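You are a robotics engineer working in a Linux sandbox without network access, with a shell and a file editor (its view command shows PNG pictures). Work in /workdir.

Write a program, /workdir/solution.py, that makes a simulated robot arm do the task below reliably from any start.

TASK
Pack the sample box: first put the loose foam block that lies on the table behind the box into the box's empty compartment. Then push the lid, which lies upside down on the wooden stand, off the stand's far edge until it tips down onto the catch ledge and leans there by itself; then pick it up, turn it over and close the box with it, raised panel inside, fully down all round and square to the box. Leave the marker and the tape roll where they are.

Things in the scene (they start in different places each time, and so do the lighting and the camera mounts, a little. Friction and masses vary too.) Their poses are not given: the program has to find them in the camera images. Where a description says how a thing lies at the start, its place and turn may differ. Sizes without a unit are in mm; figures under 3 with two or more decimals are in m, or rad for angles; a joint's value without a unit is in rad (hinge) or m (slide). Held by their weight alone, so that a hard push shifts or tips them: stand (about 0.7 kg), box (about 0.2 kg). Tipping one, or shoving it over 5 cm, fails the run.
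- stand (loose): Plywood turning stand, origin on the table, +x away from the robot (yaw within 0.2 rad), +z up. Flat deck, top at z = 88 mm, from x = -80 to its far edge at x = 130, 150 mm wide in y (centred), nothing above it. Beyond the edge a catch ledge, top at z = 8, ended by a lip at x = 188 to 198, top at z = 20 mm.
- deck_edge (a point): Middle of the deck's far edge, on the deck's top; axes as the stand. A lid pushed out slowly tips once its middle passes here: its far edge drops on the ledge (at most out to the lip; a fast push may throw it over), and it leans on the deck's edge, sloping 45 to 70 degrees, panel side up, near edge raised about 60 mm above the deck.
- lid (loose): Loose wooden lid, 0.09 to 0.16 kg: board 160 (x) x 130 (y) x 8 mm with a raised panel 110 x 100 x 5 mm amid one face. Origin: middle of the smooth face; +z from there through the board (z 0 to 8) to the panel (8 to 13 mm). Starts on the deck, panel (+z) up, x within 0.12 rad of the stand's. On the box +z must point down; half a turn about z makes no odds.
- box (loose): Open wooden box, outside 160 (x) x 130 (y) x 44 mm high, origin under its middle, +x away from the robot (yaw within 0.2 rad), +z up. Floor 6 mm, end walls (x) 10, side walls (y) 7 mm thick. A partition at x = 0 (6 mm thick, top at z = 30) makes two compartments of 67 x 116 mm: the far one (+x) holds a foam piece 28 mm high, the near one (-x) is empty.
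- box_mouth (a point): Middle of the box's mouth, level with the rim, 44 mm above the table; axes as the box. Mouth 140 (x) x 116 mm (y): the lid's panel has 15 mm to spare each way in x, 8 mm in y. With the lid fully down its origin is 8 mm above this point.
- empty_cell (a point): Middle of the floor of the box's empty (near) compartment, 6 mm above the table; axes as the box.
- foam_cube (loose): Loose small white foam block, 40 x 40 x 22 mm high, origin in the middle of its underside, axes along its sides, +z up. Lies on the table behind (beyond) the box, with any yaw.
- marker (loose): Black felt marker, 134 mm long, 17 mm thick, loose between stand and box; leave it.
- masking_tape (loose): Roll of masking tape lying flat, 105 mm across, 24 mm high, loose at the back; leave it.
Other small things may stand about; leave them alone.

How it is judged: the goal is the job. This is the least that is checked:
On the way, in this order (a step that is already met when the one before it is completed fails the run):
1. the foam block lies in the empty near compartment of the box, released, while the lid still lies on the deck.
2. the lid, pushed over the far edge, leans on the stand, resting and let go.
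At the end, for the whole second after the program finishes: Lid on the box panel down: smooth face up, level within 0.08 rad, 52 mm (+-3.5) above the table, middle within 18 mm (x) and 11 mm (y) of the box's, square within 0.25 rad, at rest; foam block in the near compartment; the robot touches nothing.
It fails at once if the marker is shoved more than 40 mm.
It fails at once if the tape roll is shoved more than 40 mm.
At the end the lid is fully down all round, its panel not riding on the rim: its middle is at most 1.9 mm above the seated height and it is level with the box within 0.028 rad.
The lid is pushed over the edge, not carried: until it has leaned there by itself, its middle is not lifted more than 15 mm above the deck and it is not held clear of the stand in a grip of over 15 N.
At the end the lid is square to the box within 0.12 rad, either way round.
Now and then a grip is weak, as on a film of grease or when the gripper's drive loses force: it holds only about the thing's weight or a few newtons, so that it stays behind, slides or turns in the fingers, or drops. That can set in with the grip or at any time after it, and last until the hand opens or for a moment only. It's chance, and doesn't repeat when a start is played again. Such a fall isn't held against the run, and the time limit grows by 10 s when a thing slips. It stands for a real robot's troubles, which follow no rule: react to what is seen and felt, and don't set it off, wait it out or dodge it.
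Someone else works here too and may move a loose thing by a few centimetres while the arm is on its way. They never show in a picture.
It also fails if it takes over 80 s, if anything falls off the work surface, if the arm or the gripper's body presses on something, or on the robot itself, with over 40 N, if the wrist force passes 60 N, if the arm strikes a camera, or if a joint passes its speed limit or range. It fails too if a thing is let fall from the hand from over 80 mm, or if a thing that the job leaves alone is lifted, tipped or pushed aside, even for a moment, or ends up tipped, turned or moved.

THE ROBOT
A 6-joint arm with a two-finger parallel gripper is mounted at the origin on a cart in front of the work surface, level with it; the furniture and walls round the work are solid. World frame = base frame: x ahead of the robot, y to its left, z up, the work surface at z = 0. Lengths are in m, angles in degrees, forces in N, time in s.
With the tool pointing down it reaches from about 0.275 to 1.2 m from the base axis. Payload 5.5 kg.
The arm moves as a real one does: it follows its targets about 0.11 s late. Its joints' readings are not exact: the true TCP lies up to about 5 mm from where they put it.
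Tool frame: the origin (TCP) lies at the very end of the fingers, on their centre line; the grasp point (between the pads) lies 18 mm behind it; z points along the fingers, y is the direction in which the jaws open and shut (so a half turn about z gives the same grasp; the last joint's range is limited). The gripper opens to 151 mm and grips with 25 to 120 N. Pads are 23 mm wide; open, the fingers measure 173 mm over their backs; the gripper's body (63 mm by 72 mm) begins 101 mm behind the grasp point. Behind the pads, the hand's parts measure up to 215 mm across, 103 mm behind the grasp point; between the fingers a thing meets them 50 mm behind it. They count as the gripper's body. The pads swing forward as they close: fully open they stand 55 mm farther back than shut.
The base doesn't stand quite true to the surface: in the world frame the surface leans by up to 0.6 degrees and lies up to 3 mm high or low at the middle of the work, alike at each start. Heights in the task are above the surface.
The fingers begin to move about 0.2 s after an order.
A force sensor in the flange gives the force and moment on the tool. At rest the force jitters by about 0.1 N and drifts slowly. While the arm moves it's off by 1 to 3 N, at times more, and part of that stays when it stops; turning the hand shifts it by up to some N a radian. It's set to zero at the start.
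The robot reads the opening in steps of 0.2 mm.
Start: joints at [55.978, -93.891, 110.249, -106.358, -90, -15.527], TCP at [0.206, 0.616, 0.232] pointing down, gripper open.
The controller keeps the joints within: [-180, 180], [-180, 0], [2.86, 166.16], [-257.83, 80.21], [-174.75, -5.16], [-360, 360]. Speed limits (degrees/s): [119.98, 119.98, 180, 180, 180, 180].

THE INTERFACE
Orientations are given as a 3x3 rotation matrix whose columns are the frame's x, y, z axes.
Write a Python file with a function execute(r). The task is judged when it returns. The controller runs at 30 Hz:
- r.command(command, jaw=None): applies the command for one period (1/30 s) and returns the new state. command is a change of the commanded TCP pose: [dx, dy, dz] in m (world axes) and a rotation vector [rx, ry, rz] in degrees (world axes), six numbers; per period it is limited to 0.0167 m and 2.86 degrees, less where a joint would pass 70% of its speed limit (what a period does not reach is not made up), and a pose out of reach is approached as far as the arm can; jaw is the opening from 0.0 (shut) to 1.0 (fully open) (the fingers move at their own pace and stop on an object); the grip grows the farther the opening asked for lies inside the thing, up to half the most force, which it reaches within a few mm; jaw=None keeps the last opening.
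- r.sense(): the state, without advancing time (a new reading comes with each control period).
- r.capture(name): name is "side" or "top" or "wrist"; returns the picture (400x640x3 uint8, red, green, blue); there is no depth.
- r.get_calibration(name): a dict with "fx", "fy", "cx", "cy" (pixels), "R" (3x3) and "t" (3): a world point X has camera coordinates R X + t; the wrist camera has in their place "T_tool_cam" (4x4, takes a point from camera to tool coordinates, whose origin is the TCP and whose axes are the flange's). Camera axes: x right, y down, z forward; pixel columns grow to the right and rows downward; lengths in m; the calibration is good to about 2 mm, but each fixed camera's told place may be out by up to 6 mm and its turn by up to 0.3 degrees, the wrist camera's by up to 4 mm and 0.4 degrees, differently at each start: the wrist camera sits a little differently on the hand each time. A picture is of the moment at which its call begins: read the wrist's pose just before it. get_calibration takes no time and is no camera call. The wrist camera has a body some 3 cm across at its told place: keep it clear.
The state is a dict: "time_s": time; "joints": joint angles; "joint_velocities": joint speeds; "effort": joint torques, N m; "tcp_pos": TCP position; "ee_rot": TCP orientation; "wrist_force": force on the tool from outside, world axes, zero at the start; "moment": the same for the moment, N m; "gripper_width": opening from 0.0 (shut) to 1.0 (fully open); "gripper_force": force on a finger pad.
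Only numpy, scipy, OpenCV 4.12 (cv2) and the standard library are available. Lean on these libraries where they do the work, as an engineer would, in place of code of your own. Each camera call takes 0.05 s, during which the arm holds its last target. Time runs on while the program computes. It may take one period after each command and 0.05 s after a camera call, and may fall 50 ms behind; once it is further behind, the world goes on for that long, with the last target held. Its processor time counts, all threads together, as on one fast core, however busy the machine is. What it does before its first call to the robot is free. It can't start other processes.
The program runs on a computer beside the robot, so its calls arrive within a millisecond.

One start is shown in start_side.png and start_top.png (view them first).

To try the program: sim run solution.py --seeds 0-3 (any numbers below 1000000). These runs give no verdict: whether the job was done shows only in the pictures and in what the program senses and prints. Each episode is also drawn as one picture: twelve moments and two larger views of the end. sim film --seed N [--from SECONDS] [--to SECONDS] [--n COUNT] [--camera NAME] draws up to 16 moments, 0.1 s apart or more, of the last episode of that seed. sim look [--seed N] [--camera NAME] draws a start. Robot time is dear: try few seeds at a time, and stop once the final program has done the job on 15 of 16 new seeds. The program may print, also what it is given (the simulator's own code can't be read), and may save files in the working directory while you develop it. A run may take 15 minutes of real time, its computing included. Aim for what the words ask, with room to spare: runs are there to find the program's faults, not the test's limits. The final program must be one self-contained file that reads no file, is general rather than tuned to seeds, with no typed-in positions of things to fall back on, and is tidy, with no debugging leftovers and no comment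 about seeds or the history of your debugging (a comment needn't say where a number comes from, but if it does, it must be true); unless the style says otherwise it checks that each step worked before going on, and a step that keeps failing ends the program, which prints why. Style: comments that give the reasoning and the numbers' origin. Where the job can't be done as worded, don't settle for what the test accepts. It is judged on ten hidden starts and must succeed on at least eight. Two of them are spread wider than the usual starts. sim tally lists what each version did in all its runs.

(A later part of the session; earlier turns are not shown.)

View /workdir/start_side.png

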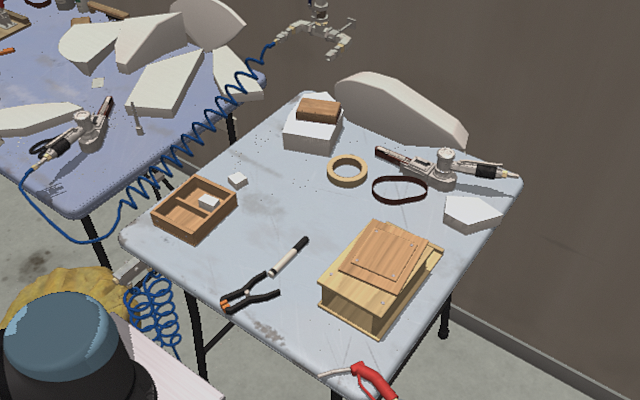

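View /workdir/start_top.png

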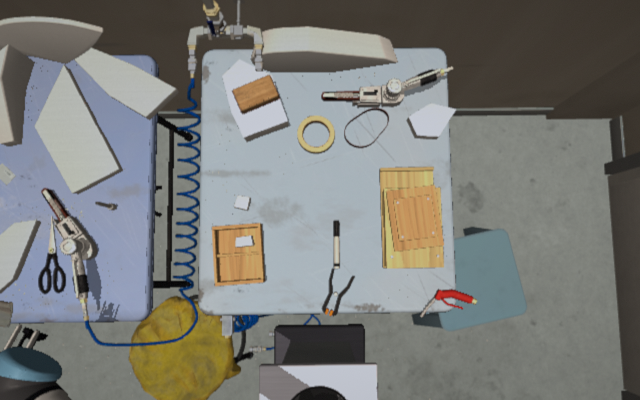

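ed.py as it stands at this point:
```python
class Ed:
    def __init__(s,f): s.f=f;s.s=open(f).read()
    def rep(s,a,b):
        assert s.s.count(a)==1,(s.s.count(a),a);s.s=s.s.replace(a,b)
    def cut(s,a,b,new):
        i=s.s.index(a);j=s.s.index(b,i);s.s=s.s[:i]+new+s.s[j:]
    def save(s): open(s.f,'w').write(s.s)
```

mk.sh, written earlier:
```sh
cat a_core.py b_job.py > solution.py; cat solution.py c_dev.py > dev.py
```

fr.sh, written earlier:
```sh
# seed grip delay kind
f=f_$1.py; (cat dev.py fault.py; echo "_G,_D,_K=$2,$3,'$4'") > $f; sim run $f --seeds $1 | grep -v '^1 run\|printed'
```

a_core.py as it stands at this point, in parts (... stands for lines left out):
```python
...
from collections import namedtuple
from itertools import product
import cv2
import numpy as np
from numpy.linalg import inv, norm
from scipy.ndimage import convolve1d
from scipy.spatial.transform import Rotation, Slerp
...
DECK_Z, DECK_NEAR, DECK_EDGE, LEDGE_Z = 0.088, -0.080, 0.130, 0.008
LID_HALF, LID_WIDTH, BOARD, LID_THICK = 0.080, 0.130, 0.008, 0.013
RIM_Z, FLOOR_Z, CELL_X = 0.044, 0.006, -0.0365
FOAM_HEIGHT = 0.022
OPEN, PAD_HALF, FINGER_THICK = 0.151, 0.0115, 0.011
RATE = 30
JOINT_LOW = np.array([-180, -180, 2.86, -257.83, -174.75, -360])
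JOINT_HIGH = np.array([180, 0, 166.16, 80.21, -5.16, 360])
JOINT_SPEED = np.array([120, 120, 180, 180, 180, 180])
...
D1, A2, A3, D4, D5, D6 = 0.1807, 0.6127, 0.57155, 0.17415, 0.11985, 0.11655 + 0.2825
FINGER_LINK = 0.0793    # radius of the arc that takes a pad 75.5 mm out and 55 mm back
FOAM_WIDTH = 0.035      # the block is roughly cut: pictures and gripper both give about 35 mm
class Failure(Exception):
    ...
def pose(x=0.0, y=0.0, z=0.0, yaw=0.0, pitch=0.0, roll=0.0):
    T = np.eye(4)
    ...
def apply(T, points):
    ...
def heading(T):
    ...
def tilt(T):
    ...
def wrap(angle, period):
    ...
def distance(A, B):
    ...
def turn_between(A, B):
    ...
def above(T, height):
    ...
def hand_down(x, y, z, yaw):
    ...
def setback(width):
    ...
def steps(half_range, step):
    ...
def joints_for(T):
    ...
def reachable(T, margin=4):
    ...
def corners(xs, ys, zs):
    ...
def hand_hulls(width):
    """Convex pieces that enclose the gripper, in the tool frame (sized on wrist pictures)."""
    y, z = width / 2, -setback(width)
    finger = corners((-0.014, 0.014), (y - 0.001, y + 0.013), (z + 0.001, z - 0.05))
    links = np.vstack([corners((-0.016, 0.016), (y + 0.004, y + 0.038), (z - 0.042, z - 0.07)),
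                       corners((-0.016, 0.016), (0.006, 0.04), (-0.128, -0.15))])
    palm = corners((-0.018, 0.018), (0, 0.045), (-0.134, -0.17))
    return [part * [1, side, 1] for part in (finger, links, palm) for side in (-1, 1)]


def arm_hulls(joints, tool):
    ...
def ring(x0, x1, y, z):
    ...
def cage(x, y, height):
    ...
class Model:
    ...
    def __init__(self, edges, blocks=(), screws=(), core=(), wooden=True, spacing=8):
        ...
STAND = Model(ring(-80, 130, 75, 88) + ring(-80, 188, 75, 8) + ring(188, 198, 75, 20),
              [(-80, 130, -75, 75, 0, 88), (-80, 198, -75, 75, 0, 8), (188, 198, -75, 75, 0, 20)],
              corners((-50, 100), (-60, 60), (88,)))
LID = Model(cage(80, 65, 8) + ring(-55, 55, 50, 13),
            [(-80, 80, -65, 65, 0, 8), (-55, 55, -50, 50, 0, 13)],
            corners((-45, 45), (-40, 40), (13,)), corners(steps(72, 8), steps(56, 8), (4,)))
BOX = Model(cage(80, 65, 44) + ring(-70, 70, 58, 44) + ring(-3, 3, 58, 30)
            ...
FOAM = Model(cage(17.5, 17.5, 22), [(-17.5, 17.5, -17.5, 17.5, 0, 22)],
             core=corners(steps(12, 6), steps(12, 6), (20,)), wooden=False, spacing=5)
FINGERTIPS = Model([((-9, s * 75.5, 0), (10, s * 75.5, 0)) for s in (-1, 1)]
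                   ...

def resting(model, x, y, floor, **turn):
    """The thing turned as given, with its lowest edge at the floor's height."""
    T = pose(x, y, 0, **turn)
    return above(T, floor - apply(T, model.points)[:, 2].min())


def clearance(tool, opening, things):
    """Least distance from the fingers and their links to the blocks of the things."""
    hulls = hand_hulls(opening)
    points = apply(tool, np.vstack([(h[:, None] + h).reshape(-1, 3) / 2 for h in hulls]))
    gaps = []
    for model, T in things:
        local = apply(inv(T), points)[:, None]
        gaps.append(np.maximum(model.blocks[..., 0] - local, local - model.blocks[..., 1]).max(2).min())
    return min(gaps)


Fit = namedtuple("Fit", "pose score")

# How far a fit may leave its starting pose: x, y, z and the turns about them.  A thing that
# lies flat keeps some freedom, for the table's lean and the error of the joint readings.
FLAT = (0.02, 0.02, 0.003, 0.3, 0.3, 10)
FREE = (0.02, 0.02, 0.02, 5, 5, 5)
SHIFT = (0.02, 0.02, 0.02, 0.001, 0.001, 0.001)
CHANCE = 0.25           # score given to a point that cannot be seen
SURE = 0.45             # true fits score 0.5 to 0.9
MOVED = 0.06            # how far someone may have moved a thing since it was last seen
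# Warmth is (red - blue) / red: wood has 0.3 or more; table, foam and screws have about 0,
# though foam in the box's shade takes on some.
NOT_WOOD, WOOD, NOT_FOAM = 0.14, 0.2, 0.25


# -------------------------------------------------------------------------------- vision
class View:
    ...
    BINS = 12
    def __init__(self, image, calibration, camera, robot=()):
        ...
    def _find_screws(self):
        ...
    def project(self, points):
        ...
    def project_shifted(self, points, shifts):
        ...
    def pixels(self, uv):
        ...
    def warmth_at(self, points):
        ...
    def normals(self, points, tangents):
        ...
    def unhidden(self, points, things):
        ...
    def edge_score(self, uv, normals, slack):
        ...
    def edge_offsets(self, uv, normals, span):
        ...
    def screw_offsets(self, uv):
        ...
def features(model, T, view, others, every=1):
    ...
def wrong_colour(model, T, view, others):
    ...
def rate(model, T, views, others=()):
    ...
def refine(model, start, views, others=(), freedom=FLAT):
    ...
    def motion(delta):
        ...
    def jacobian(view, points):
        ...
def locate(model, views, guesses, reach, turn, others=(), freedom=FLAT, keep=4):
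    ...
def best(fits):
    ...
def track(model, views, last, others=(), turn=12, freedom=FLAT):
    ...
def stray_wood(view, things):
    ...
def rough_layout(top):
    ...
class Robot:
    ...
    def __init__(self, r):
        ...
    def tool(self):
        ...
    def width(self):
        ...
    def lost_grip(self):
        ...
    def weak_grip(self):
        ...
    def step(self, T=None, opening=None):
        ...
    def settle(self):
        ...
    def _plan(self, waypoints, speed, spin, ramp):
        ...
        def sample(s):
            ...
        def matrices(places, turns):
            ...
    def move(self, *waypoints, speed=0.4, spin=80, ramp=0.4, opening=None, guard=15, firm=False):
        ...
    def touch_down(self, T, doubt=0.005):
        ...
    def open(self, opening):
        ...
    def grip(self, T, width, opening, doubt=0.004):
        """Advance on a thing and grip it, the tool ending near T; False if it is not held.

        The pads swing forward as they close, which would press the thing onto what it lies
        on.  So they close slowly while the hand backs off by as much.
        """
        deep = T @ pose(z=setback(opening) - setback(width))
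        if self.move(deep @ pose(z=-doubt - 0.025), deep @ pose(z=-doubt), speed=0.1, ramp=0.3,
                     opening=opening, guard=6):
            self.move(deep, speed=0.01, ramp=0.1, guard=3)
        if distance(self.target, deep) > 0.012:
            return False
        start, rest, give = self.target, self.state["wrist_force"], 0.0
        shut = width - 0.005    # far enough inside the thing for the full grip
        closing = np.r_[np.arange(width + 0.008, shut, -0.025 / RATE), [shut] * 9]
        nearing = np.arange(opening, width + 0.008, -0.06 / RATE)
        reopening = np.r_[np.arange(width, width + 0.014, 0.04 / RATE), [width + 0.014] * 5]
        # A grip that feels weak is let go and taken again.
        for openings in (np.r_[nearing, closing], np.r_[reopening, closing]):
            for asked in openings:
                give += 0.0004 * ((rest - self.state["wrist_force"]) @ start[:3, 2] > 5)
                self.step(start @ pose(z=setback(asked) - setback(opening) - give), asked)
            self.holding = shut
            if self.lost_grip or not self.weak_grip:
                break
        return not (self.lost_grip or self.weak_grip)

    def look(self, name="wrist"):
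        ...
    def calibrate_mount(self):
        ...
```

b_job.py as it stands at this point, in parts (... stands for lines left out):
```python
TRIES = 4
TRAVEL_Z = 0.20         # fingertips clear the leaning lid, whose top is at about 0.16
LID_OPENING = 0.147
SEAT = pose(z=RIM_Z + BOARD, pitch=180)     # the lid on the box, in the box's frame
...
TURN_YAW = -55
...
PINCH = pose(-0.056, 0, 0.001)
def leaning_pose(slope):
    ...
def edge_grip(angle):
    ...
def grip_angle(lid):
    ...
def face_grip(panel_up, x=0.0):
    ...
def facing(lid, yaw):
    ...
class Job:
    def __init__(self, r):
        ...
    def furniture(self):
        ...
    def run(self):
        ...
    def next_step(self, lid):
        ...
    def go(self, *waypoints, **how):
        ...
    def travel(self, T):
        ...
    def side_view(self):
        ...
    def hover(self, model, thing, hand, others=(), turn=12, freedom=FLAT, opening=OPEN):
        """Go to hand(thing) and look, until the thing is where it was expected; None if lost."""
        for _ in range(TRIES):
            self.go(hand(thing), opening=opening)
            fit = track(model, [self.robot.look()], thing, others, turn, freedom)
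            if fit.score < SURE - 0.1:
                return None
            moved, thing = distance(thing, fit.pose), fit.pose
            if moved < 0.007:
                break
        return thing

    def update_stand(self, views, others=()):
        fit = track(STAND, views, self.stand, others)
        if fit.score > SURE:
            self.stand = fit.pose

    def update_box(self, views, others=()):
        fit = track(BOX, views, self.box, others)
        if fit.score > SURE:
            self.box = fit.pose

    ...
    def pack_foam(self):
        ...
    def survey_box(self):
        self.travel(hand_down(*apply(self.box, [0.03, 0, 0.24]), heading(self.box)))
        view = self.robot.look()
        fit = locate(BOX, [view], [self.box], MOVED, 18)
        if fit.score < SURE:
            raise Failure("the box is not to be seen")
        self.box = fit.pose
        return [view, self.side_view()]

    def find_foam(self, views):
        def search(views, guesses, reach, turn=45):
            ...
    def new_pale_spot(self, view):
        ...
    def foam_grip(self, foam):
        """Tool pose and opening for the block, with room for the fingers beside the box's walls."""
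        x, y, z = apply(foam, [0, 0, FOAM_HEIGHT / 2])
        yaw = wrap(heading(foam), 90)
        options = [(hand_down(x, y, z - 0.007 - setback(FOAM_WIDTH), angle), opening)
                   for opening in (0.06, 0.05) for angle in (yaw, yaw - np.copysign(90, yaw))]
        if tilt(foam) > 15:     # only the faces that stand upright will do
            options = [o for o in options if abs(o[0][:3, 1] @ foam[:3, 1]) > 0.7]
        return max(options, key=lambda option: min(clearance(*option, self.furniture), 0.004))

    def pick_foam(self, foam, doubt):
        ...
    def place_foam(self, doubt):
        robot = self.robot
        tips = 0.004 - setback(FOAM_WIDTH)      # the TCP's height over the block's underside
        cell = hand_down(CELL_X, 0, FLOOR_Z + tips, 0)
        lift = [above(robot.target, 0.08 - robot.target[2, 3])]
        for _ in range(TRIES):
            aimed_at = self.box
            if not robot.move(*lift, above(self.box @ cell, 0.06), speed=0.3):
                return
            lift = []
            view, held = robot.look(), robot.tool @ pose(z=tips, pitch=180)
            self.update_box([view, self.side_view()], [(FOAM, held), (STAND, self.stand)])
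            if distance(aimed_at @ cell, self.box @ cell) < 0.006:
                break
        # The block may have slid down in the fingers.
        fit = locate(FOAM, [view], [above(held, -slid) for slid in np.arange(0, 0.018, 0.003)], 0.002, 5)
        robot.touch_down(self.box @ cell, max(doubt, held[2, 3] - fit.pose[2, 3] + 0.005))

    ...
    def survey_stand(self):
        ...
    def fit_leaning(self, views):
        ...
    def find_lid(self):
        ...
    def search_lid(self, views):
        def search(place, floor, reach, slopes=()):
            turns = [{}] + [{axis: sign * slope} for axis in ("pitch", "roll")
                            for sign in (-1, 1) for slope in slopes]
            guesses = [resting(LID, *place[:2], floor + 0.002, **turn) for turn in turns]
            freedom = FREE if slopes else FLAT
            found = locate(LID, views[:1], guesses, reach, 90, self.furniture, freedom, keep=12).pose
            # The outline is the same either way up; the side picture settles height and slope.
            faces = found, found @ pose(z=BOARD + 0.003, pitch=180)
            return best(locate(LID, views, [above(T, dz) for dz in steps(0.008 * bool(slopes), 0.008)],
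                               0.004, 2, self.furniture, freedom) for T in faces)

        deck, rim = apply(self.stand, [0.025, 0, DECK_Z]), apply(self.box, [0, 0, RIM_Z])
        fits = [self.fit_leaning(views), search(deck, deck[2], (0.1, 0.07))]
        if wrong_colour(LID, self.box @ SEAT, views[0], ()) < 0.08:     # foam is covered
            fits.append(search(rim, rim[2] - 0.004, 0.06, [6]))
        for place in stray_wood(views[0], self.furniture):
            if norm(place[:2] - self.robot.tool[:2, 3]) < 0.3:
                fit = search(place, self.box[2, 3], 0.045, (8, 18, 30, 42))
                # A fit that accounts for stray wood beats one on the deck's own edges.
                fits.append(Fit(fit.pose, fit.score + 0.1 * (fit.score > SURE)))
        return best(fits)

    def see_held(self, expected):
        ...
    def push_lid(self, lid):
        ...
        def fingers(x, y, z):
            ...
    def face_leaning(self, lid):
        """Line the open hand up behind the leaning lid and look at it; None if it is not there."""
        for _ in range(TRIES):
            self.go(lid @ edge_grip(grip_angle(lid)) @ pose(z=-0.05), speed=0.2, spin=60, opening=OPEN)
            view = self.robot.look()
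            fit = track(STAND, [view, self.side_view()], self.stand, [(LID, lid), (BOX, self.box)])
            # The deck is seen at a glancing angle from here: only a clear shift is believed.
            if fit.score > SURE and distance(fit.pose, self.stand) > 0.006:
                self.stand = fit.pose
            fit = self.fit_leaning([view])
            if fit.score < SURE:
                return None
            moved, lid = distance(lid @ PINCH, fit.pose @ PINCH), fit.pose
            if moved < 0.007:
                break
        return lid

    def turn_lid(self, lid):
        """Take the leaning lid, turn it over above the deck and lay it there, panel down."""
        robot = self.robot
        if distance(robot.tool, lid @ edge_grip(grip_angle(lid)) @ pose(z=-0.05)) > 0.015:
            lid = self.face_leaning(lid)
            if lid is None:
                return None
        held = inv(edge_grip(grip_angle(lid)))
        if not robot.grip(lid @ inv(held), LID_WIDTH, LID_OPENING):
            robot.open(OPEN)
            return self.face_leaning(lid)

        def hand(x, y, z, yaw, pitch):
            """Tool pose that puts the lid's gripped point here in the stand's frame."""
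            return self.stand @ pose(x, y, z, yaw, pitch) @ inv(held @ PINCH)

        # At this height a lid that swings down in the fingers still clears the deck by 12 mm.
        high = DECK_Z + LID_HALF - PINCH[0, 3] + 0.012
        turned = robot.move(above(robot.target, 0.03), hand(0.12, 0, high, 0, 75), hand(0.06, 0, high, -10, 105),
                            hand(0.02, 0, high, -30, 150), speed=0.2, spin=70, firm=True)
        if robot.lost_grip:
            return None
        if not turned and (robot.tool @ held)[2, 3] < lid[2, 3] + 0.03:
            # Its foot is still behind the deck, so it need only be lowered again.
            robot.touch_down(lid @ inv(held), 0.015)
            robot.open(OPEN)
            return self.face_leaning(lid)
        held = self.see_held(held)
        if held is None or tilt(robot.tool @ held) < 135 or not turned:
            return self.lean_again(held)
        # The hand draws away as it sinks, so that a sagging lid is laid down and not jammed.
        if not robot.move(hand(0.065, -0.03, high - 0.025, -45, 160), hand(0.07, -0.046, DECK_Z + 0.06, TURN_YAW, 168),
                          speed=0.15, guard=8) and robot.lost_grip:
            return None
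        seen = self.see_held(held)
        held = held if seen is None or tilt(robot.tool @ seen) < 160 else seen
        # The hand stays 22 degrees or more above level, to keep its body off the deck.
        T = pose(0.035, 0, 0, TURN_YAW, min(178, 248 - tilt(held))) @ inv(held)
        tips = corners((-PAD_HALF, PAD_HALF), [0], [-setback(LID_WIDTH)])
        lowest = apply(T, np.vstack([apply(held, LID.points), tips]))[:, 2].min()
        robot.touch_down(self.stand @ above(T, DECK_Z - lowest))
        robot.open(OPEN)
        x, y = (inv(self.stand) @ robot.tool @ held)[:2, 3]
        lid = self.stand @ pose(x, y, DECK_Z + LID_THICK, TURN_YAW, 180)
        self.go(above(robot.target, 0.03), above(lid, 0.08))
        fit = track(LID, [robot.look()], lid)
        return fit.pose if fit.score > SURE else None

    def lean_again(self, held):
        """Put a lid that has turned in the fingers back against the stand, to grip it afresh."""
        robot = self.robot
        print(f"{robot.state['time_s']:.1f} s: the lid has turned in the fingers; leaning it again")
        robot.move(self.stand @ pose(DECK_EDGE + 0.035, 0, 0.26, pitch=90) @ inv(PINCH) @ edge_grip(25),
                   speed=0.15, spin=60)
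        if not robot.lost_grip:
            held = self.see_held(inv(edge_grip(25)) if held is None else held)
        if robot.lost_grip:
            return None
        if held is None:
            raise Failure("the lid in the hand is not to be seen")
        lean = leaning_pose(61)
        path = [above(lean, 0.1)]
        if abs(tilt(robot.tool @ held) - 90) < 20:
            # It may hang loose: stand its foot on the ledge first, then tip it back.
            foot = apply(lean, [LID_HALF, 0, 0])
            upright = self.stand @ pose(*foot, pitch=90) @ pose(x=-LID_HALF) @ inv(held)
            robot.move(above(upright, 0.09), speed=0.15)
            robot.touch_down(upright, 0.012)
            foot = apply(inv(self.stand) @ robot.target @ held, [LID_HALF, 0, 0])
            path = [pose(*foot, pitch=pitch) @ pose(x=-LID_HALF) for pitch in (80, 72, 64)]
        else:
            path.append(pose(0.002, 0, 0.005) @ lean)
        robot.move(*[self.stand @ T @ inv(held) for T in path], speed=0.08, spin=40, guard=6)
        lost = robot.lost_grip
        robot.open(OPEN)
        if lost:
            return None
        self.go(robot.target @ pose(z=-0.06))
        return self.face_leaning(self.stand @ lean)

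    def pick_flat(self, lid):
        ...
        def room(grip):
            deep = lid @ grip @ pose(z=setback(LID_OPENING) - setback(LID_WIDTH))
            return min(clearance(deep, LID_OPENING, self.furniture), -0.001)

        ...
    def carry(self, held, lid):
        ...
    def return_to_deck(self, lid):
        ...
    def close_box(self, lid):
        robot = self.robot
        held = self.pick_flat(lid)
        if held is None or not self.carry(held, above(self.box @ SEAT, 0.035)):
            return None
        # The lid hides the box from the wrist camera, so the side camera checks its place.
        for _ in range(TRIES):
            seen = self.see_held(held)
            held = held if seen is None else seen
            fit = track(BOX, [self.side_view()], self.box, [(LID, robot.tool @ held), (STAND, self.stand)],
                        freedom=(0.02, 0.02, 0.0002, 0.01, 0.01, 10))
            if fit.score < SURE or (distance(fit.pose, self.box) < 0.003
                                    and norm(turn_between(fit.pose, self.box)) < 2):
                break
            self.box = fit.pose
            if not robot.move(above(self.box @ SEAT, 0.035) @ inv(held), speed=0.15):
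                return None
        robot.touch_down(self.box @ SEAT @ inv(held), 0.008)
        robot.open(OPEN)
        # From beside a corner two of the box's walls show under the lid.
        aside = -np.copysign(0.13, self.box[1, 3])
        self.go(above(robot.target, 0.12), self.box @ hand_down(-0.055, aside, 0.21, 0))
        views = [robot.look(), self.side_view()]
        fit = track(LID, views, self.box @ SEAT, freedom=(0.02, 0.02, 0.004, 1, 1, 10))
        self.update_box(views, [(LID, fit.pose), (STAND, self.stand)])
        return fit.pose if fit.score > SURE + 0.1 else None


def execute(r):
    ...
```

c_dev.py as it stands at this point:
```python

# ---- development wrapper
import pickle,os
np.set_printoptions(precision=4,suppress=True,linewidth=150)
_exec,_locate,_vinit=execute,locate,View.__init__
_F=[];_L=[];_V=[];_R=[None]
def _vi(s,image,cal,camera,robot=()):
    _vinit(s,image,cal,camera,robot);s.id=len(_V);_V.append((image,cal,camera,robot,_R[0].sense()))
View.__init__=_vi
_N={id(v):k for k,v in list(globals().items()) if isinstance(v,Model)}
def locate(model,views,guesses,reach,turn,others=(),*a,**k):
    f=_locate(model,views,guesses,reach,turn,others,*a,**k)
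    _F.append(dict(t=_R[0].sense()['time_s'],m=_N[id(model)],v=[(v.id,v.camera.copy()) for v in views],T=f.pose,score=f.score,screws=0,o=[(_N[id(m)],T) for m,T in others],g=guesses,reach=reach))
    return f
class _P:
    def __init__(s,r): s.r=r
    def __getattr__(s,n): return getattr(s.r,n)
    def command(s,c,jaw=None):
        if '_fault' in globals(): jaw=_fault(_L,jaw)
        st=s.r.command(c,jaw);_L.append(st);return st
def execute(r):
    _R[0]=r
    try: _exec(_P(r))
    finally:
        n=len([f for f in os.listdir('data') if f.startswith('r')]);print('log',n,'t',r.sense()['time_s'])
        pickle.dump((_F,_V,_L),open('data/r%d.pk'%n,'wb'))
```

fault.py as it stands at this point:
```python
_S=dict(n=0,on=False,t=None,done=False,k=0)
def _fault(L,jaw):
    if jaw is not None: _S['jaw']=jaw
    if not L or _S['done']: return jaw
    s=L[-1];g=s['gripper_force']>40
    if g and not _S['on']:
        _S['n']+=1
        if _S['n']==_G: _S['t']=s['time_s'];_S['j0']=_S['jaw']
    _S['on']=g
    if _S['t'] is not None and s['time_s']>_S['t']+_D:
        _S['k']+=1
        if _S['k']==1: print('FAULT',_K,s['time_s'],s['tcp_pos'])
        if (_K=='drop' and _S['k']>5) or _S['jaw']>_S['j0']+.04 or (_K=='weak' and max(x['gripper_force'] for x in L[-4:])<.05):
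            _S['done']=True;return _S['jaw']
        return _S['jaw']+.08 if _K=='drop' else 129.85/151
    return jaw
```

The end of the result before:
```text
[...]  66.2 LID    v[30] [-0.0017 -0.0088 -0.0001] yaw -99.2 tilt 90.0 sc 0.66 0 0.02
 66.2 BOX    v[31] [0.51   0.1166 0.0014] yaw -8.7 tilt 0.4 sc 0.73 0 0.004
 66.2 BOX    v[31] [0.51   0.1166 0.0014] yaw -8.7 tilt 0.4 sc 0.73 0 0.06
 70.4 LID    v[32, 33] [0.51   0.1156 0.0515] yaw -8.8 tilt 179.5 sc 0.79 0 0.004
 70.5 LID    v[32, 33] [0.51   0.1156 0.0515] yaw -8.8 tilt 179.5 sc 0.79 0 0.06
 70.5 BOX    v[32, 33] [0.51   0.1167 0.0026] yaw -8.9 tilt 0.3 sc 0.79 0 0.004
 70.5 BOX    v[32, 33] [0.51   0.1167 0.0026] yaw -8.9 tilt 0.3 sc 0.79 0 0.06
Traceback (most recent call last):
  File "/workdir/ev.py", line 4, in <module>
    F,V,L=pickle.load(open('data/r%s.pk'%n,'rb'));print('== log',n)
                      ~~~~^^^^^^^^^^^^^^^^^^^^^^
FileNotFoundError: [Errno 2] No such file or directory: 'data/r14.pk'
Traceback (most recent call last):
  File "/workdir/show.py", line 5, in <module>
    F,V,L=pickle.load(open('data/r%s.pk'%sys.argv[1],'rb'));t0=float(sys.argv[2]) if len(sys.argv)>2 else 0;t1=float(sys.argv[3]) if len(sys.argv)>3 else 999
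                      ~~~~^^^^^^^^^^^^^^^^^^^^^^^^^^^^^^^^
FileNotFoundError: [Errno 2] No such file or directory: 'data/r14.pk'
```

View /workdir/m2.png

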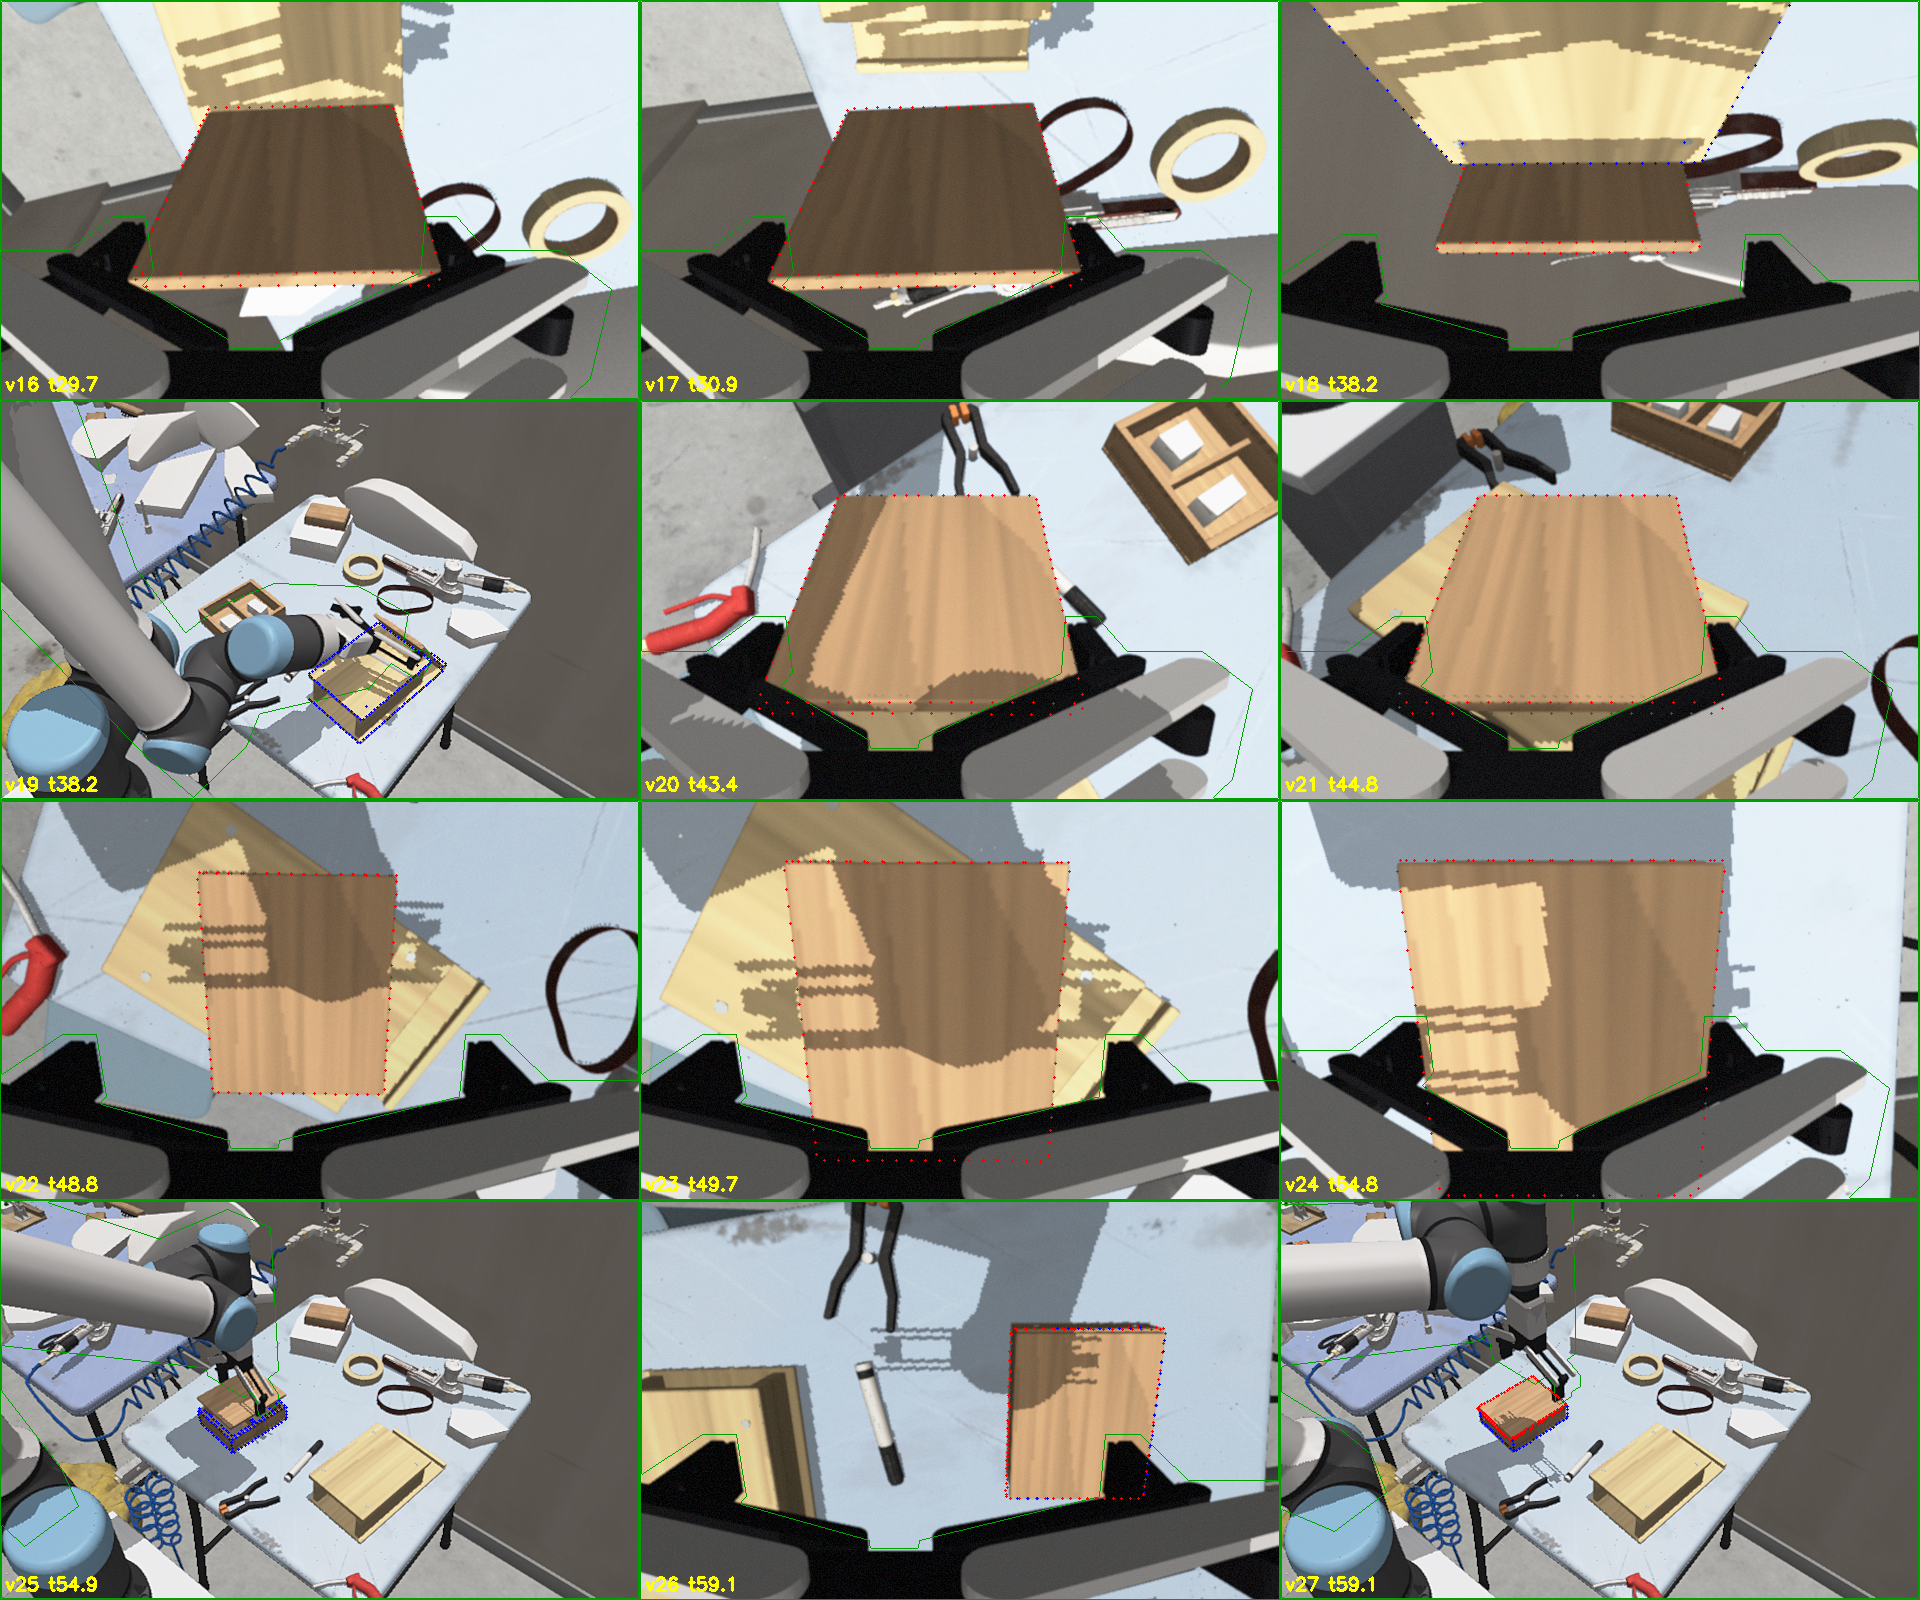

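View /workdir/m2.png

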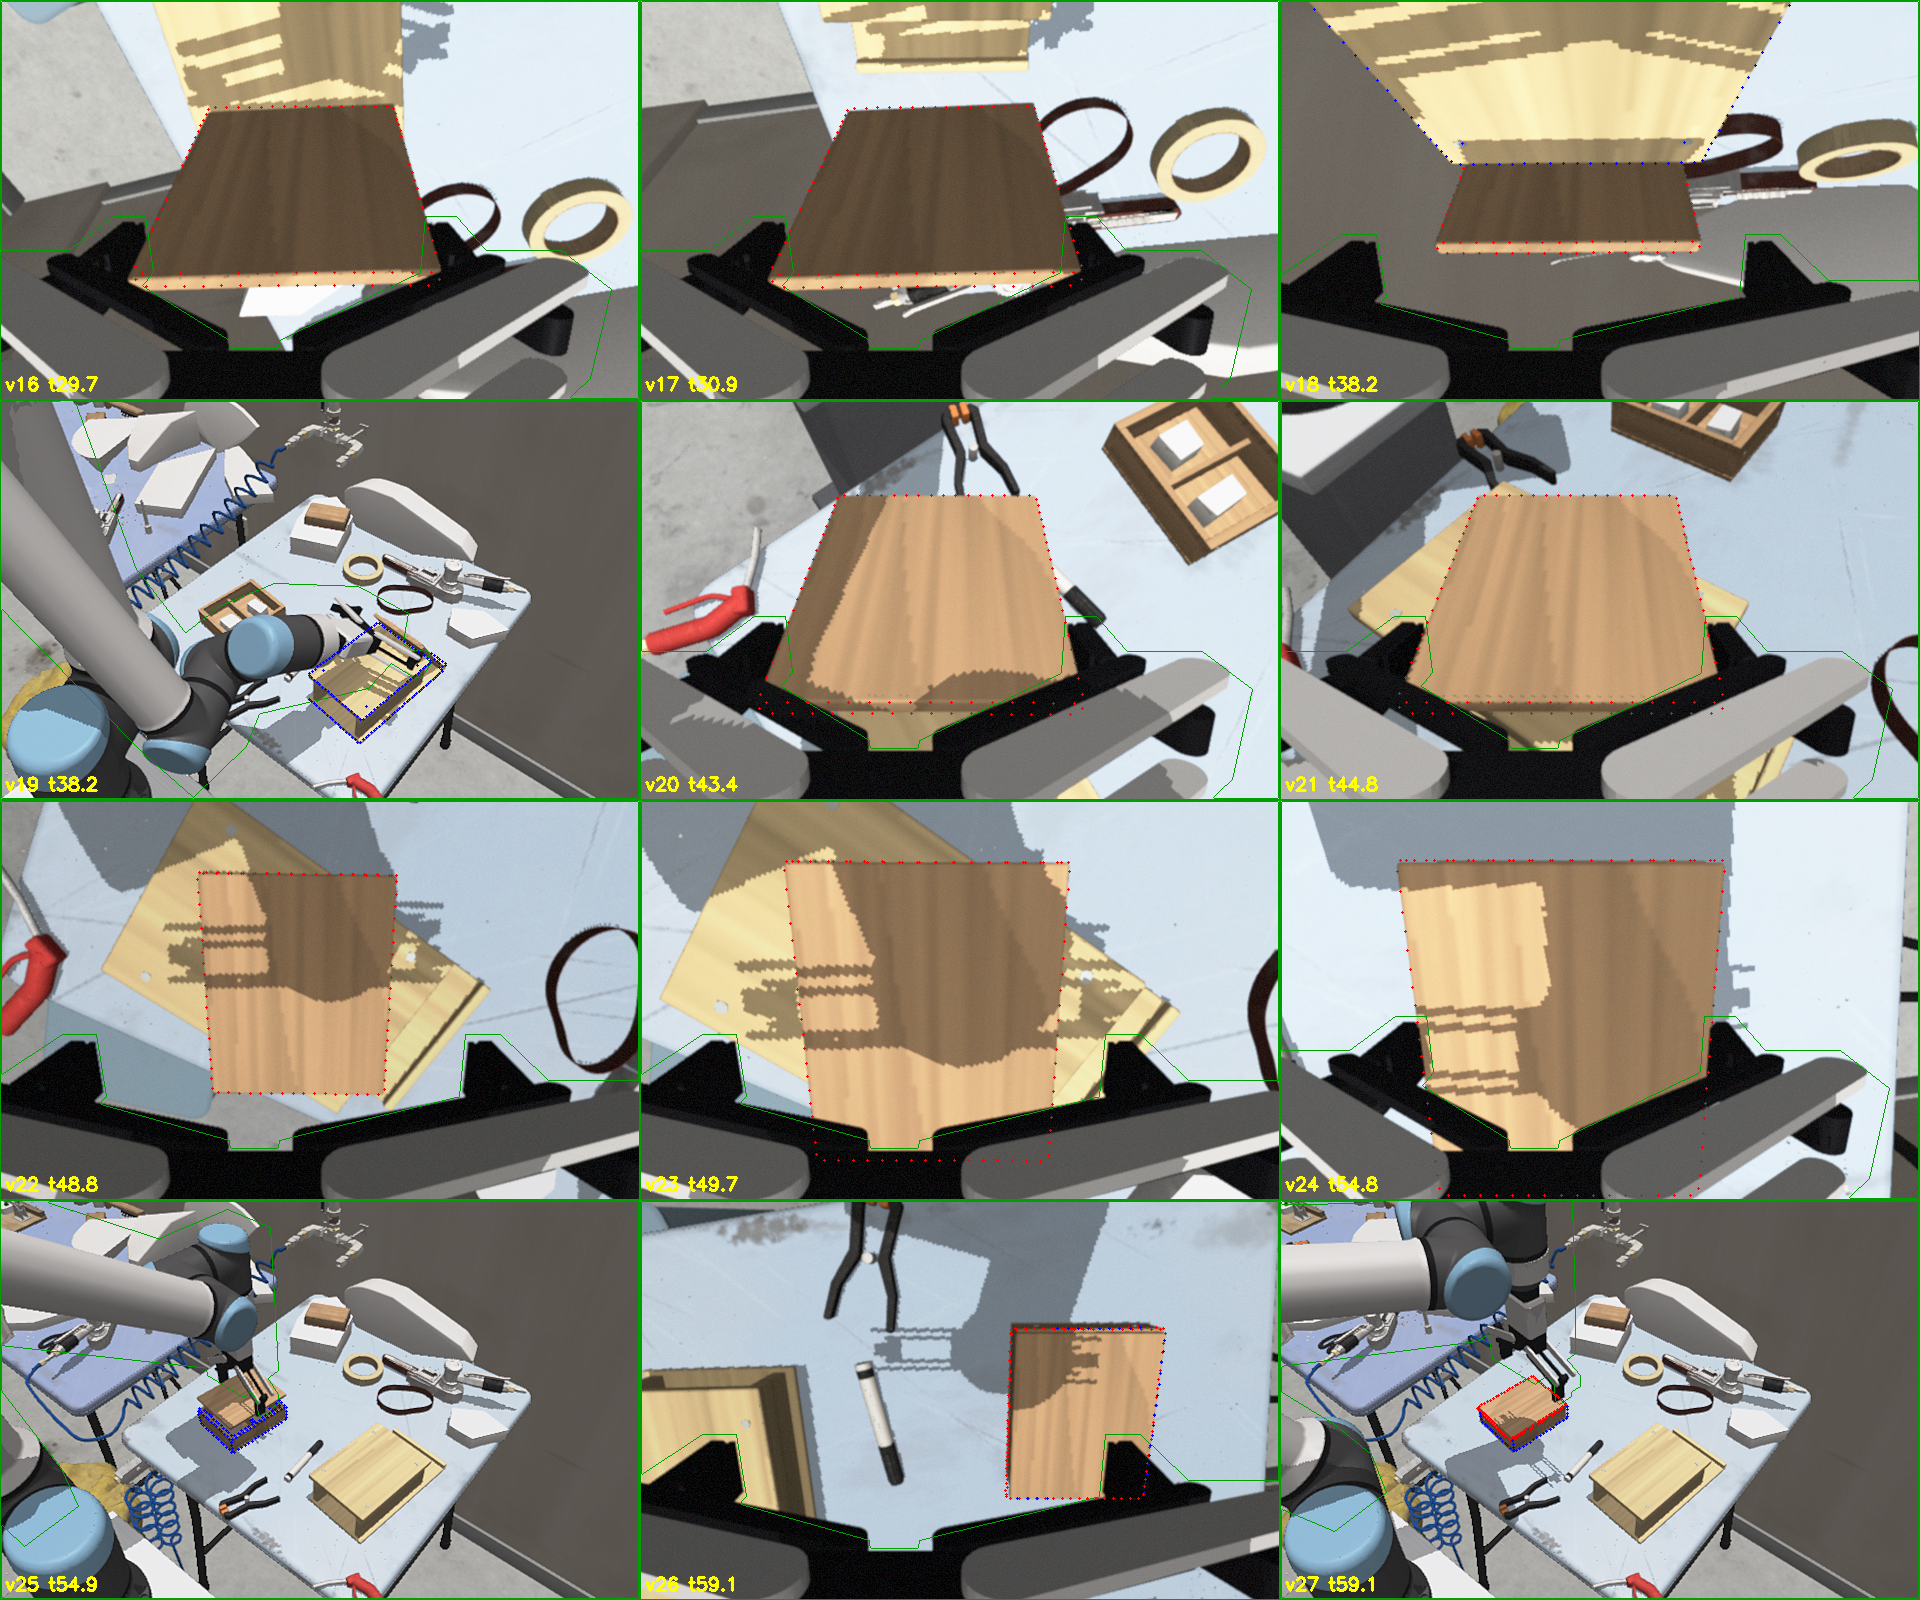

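```bash
cd /workdir; sim film --seed 14 --from 57 --to 76 --n 16 --camera side; sim film --seed 14 --from 7 --to 27 --n 12 --camera wrist; cp "$(ls -t pics/*|sed -n 1p)" m2.png; cp "$(ls -t pics/*|sed -n 2p)" m.png
```

View /workdir/m.png

View /workdir/m2.png

```text
picture: /workdir/pics/part_0_14.png
picture: /workdir/pics/part_1_14.png
```

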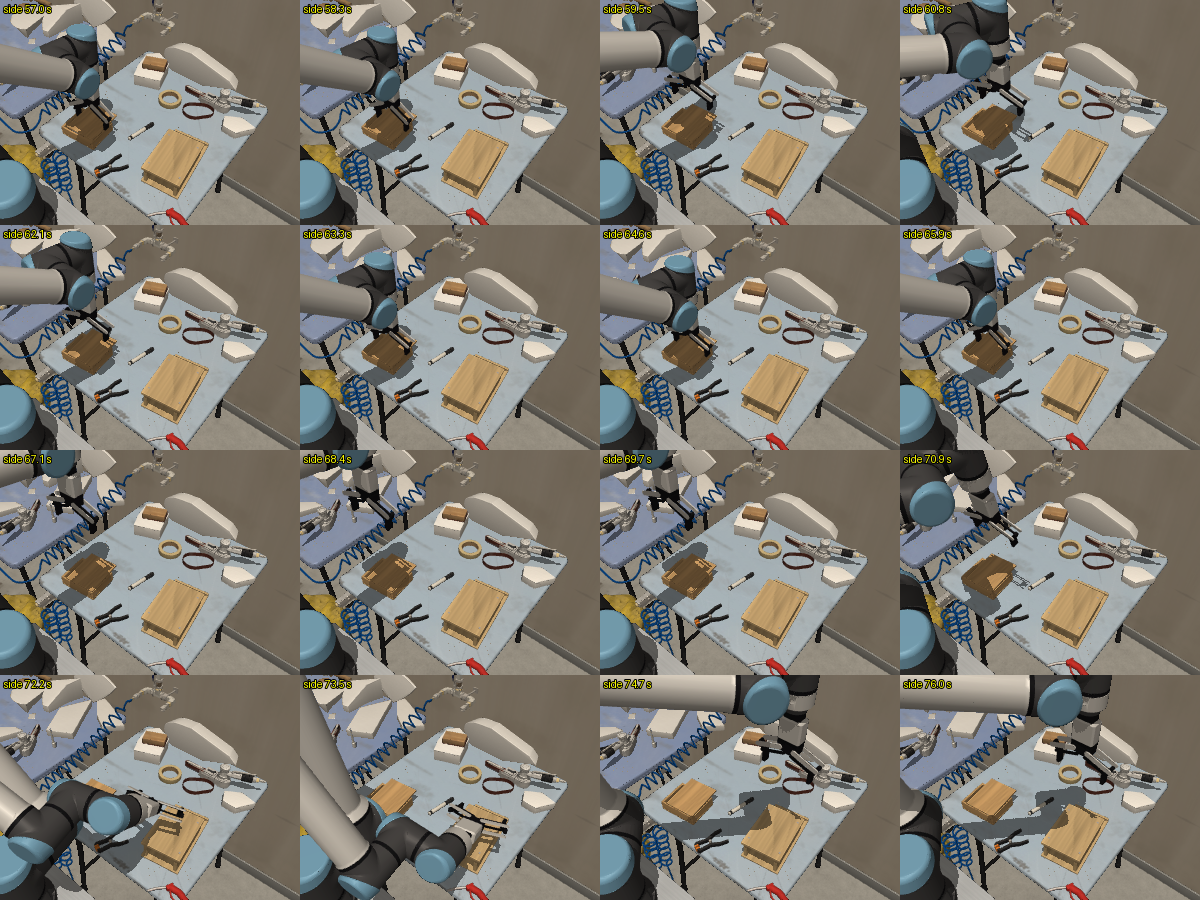

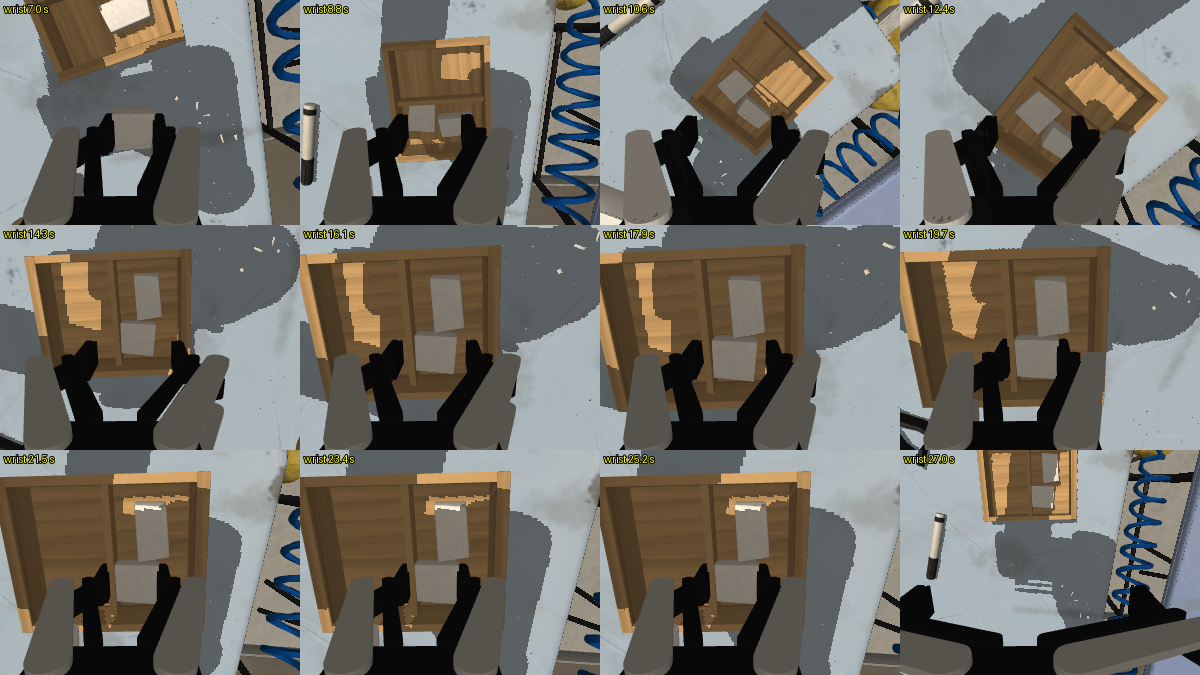

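```bash
cd /workdir; python3 - <<'E'
from ed import Ed
e=Ed('a_core.py')
e.cut('def clearance(','Fit = namedtuple','''def clearance(tool, width, opening, things):
    """Least room between hand and things while the fingers close from `opening` to `width`."""
    points = []
    for now in np.linspace(width, opening, 3):
        shift = tool @ pose(z=setback(now) - setback(width))
        points += [apply(shift, (hull[:, None] + hull).reshape(-1, 3) / 2) for hull in hand_hulls(now)]
    gaps = []
    for model, T in things:
        local = apply(inv(T), np.vstack(points))[:, None]
        gaps.append(np.maximum(model.blocks[..., 0] - local, local - model.blocks[..., 1]).max(2).min())
    return min(gaps)


''')
e.rep('(z + 0.001, z - 0.05))','z - np.linspace(0, 0.05, 4))')
e.rep('return not (self.lost_grip or self.weak_grip)','return not (self.lost_grip or self.weak_grip) and self.width < width + 0.004')
e.rep('''SURE = 0.45             # true fits score 0.5 to 0.9
''','''SURE = 0.45             # true fits score 0.5 to 0.9,
PLAIN = 0.58            # and 0.65 or more for a box or stand in full view
''')
e.save()
e=Ed('b_job.py')
e.rep('''        if fit.score < SURE:
            raise Failure("the box''','''        if fit.score < PLAIN:
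            raise Failure("the box''')
e.rep('''        if fit.score > SURE:
            self.stand = fit.pose''','''        if fit.score > PLAIN:
            self.stand = fit.pose''')
e.rep('''        if fit.score > SURE:
            self.box = fit.pose
''','''        if fit.score > PLAIN:
            self.box = fit.pose

    def box_has_moved(self, lid):
        """Check the box with the side camera, for when the lid hides it from the wrist's."""
        fit = track(BOX, [self.side_view()], self.box, [(LID, lid), (STAND, self.stand)],
                    freedom=(0.02, 0.02, 0.0002, 0.01, 0.01, 10))
        # This camera is good to about 3 mm: below that the wrist camera's pose is kept.
        moved = fit.score > SURE and (distance(fit.pose, self.box) > 0.004
                                      or norm(turn_between(fit.pose, self.box)) > 2)
        if moved:
            self.box = fit.pose
        return moved
''')
e.rep('''        return max(options, key=lambda option: min(clearance(*option, self.furniture), 0.004))
''','''        room = [min(clearance(T, FOAM_WIDTH, opening, self.furniture), 0.003) for T, opening in options]
        if max(room) < -0.0015:     # the hand's outline is drawn 2 mm too large
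            raise Failure("there is no room for the fingers beside the foam block")
        return options[np.argmax(room)]
''')
e.rep('''        lift = [above(robot.target, 0.08 - robot.target[2, 3])]
''','''        path = [above(robot.target, 0.08 - robot.target[2, 3])]
        x, y = (inv(self.box) @ robot.target)[:2, 3]
        if x > 0.08 or abs(y) > 0.065:
            # Round the side of the box: the far compartment is too full to get the block out
            # of.  The side away from the table's edge is taken if the stand leaves room.
            inward = np.sign(y) if x < 0.08 else np.sign(self.stand[1, 3] - self.box[1, 3])
            for side in (inward, -inward):
                detour = [self.box @ hand_down(along, side * 0.105, 0.07, 0) for along in (min(x, 0.12), CELL_X)]
                if min(clearance(T, FOAM_WIDTH, FOAM_WIDTH, [(STAND, self.stand)]) for T in detour) > 0.03:
                    path += detour
                    break
''')
e.rep('robot.move(*lift, above','robot.move(*path, above');e.rep('            lift = []\n','            path = []\n')
e.rep('''                fits.append(Fit(fit.pose, fit.score + 0.1 * (fit.score > SURE)))
        return best(fits)''','''                fits.append(Fit(fit.pose, fit.score + 0.1 * (fit.score > SURE)))
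        # The side picture is too coarse to be believed on its own.
        return best(Fit(T, score * (rate(LID, T, views[:1], self.furniture).score > SURE)) for T, score in fits)''')
e.rep('''        if robot.lost_grip:
            return None
        if not turned and (robot.tool @ held)[2, 3] < lid[2, 3] + 0.03:
            # Its foot is still behind the deck, so it need only be lowered again.
            robot.touch_down(lid @ inv(held), 0.015)
            robot.open(OPEN)
            return self.face_leaning(lid)
''','''        lifted = (robot.tool @ held)[2, 3] - lid[2, 3]
        if lifted < (0.075 if robot.lost_grip else 0.03):
            # The lid has stayed behind, or need only be lowered again.
            if not robot.lost_grip:
                robot.touch_down(lid @ inv(held), max(lifted, 0.005))
            robot.open(OPEN)
            self.go(robot.target @ pose(z=-0.05))
            return self.face_leaning(lid)
        if robot.lost_grip:
            return None
''')
e.rep('''        robot.move(self.stand @ pose(DECK_EDGE + 0.035, 0, 0.26, pitch=90) @ inv(PINCH) @ edge_grip(25),
                   speed=0.15, spin=60)''','''        over_ledge = self.stand @ pose(DECK_EDGE + 0.035, 0, 0.26, pitch=90) @ inv(PINCH) @ edge_grip(25)
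        robot.move(above(robot.target, 0.02), over_ledge, speed=0.15, spin=60)''')
e.rep('the lid has turned in the fingers; leaning','the grip on the lid has slipped; leaning')
e.cut('        # The lid hides the box from','        return fit.pose if fit.score > SURE + 0.1','''        for _ in range(TRIES):
            seen = self.see_held(held)
            held = held if seen is None else seen
            if not self.box_has_moved(robot.tool @ held):
                break
            if not robot.move(above(self.box @ SEAT, 0.035) @ inv(held), speed=0.15):
                return None
        robot.touch_down(self.box @ SEAT @ inv(held), 0.008)
        robot.open(OPEN)
        # The camera goes over the lid's middle, where no wall of the box shows beside its edges.
        self.go(above(robot.target, 0.04), self.box @ pose(0.02, 0, 0.13, pitch=188))
        fit = track(LID, [robot.look()], self.box @ SEAT, freedom=(0.02, 0.02, 0.004, 1, 1, 10))
        self.box_has_moved(fit.pose)
''')
e.rep('''            deep = lid @ grip @ pose(z=setback(LID_OPENING) - setback(LID_WIDTH))
            return min(clearance(deep, LID_OPENING, self.furniture), -0.001)''','''            return min(clearance(lid @ grip, LID_WIDTH, LID_OPENING, self.furniture), -0.002)''')
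e.save()
e=Ed('c_dev.py')
e.rep("st=s.r.command(c,jaw);_L.append(st);return st","st=s.r.command(c,jaw);_L.append(st)\n        if st['time_s']>87: raise Failure('dev timeout')\n        return st")
e.save()
e=Ed('fault.py')
e.rep("g=s['gripper_force']>40","g=s['gripper_force']>40 or (_S['on'] and _S['jaw']<s['gripper_width']+.002)")
e.rep("        return _S['jaw']+.08 if _K=='drop' else 129.85/151","        if s['gripper_force']>20: _S['w']=_S.get('w',129.85)+.01\n        return _S['jaw']+.08 if _K=='drop' else _S['w']/151")
e.rep("_S['k']>5","_S['k']>9")
e.save()
E
sh mk.sh; sh fr.sh 14 3 1.35 drop; sh fr.sh 15 3 1.55 drop; sh fr.sh 16 2 1.2 weak;  sh fr.sh 17 1 1.0 drop
```

```text
seed 14: ran (56.31 s, 1.96 s of it while the program computed)
  peaks (forces smoothed over 0.04 s; joint_speed as a share of its limit): {'wrist_N': 21.6, 'joint_speed': 0.6}
    2.3 s: pack_foam
    14.8 s: push_lid
    25.0 s: turn_lid
    35.7 s: close_box
    FAULT drop 40.325 [ 0.4944 -0.1649  0.0824]
    41.2 s: the lid is not where it should be; looking for it
    42.8 s: close_box
    The box is packed and closed.
    log 14 t 54.95
seed 14 drawn, picture: /workdir/pics/film_22_14.png
seed 15: ran (57.23 s, 2.02 s of it while the program computed)
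  peaks (forces smoothed over 0.04 s; joint_speed as a share of its limit): {'wrist_N': 21.56, 'joint_speed': 0.6}
    2.9 s: pack_foam
    16.1 s: push_lid
    27.4 s: turn_lid
    38.8 s: close_box
    42.8 s: the lid is not where it should be; looking for it
    FAULT drop 43.5917 [0.5366 0.1606 0.1134]
    45.0 s: close_box
    The box is packed and closed.
    log 15 t 55.8417
seed 15 drawn, picture: /workdir/pics/film_23_15.png
seed 16: ran (49.13 s, 0.92 s of it while the program computed)
  peaks (forces smoothed over 0.04 s; joint_speed as a share of its limit): {'wrist_N': 14.07, 'joint_speed': 0.6}
    2.9 s: pack_foam
    15.2 s: push_lid
    26.8 s: turn_lid
    FAULT weak 30.575 [0.6173 0.1396 0.1961]
    38.1 s: close_box
    The box is packed and closed.
    log 16 t 47.7583
seed 16 drawn, picture: /workdir/pics/film_24_16.png
seed 17: ran (57.13 s, 1.15 s of it while the program computed)
  peaks (forces smoothed over 0.04 s; joint_speed as a share of its limit): {'wrist_N': 12.52, 'joint_speed': 0.6}
    3.2 s: pack_foam
    FAULT drop 8.125 [ 0.6145 -0.2161  0.0737]
    11.0 s: pack_foam
    23.2 s: push_lid
    35.1 s: turn_lid
    45.6 s: close_box
    The box is packed and closed.
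    log 17 t 55.725
seed 17 drawn, picture: /workdir/pics/film_25_17.png
```

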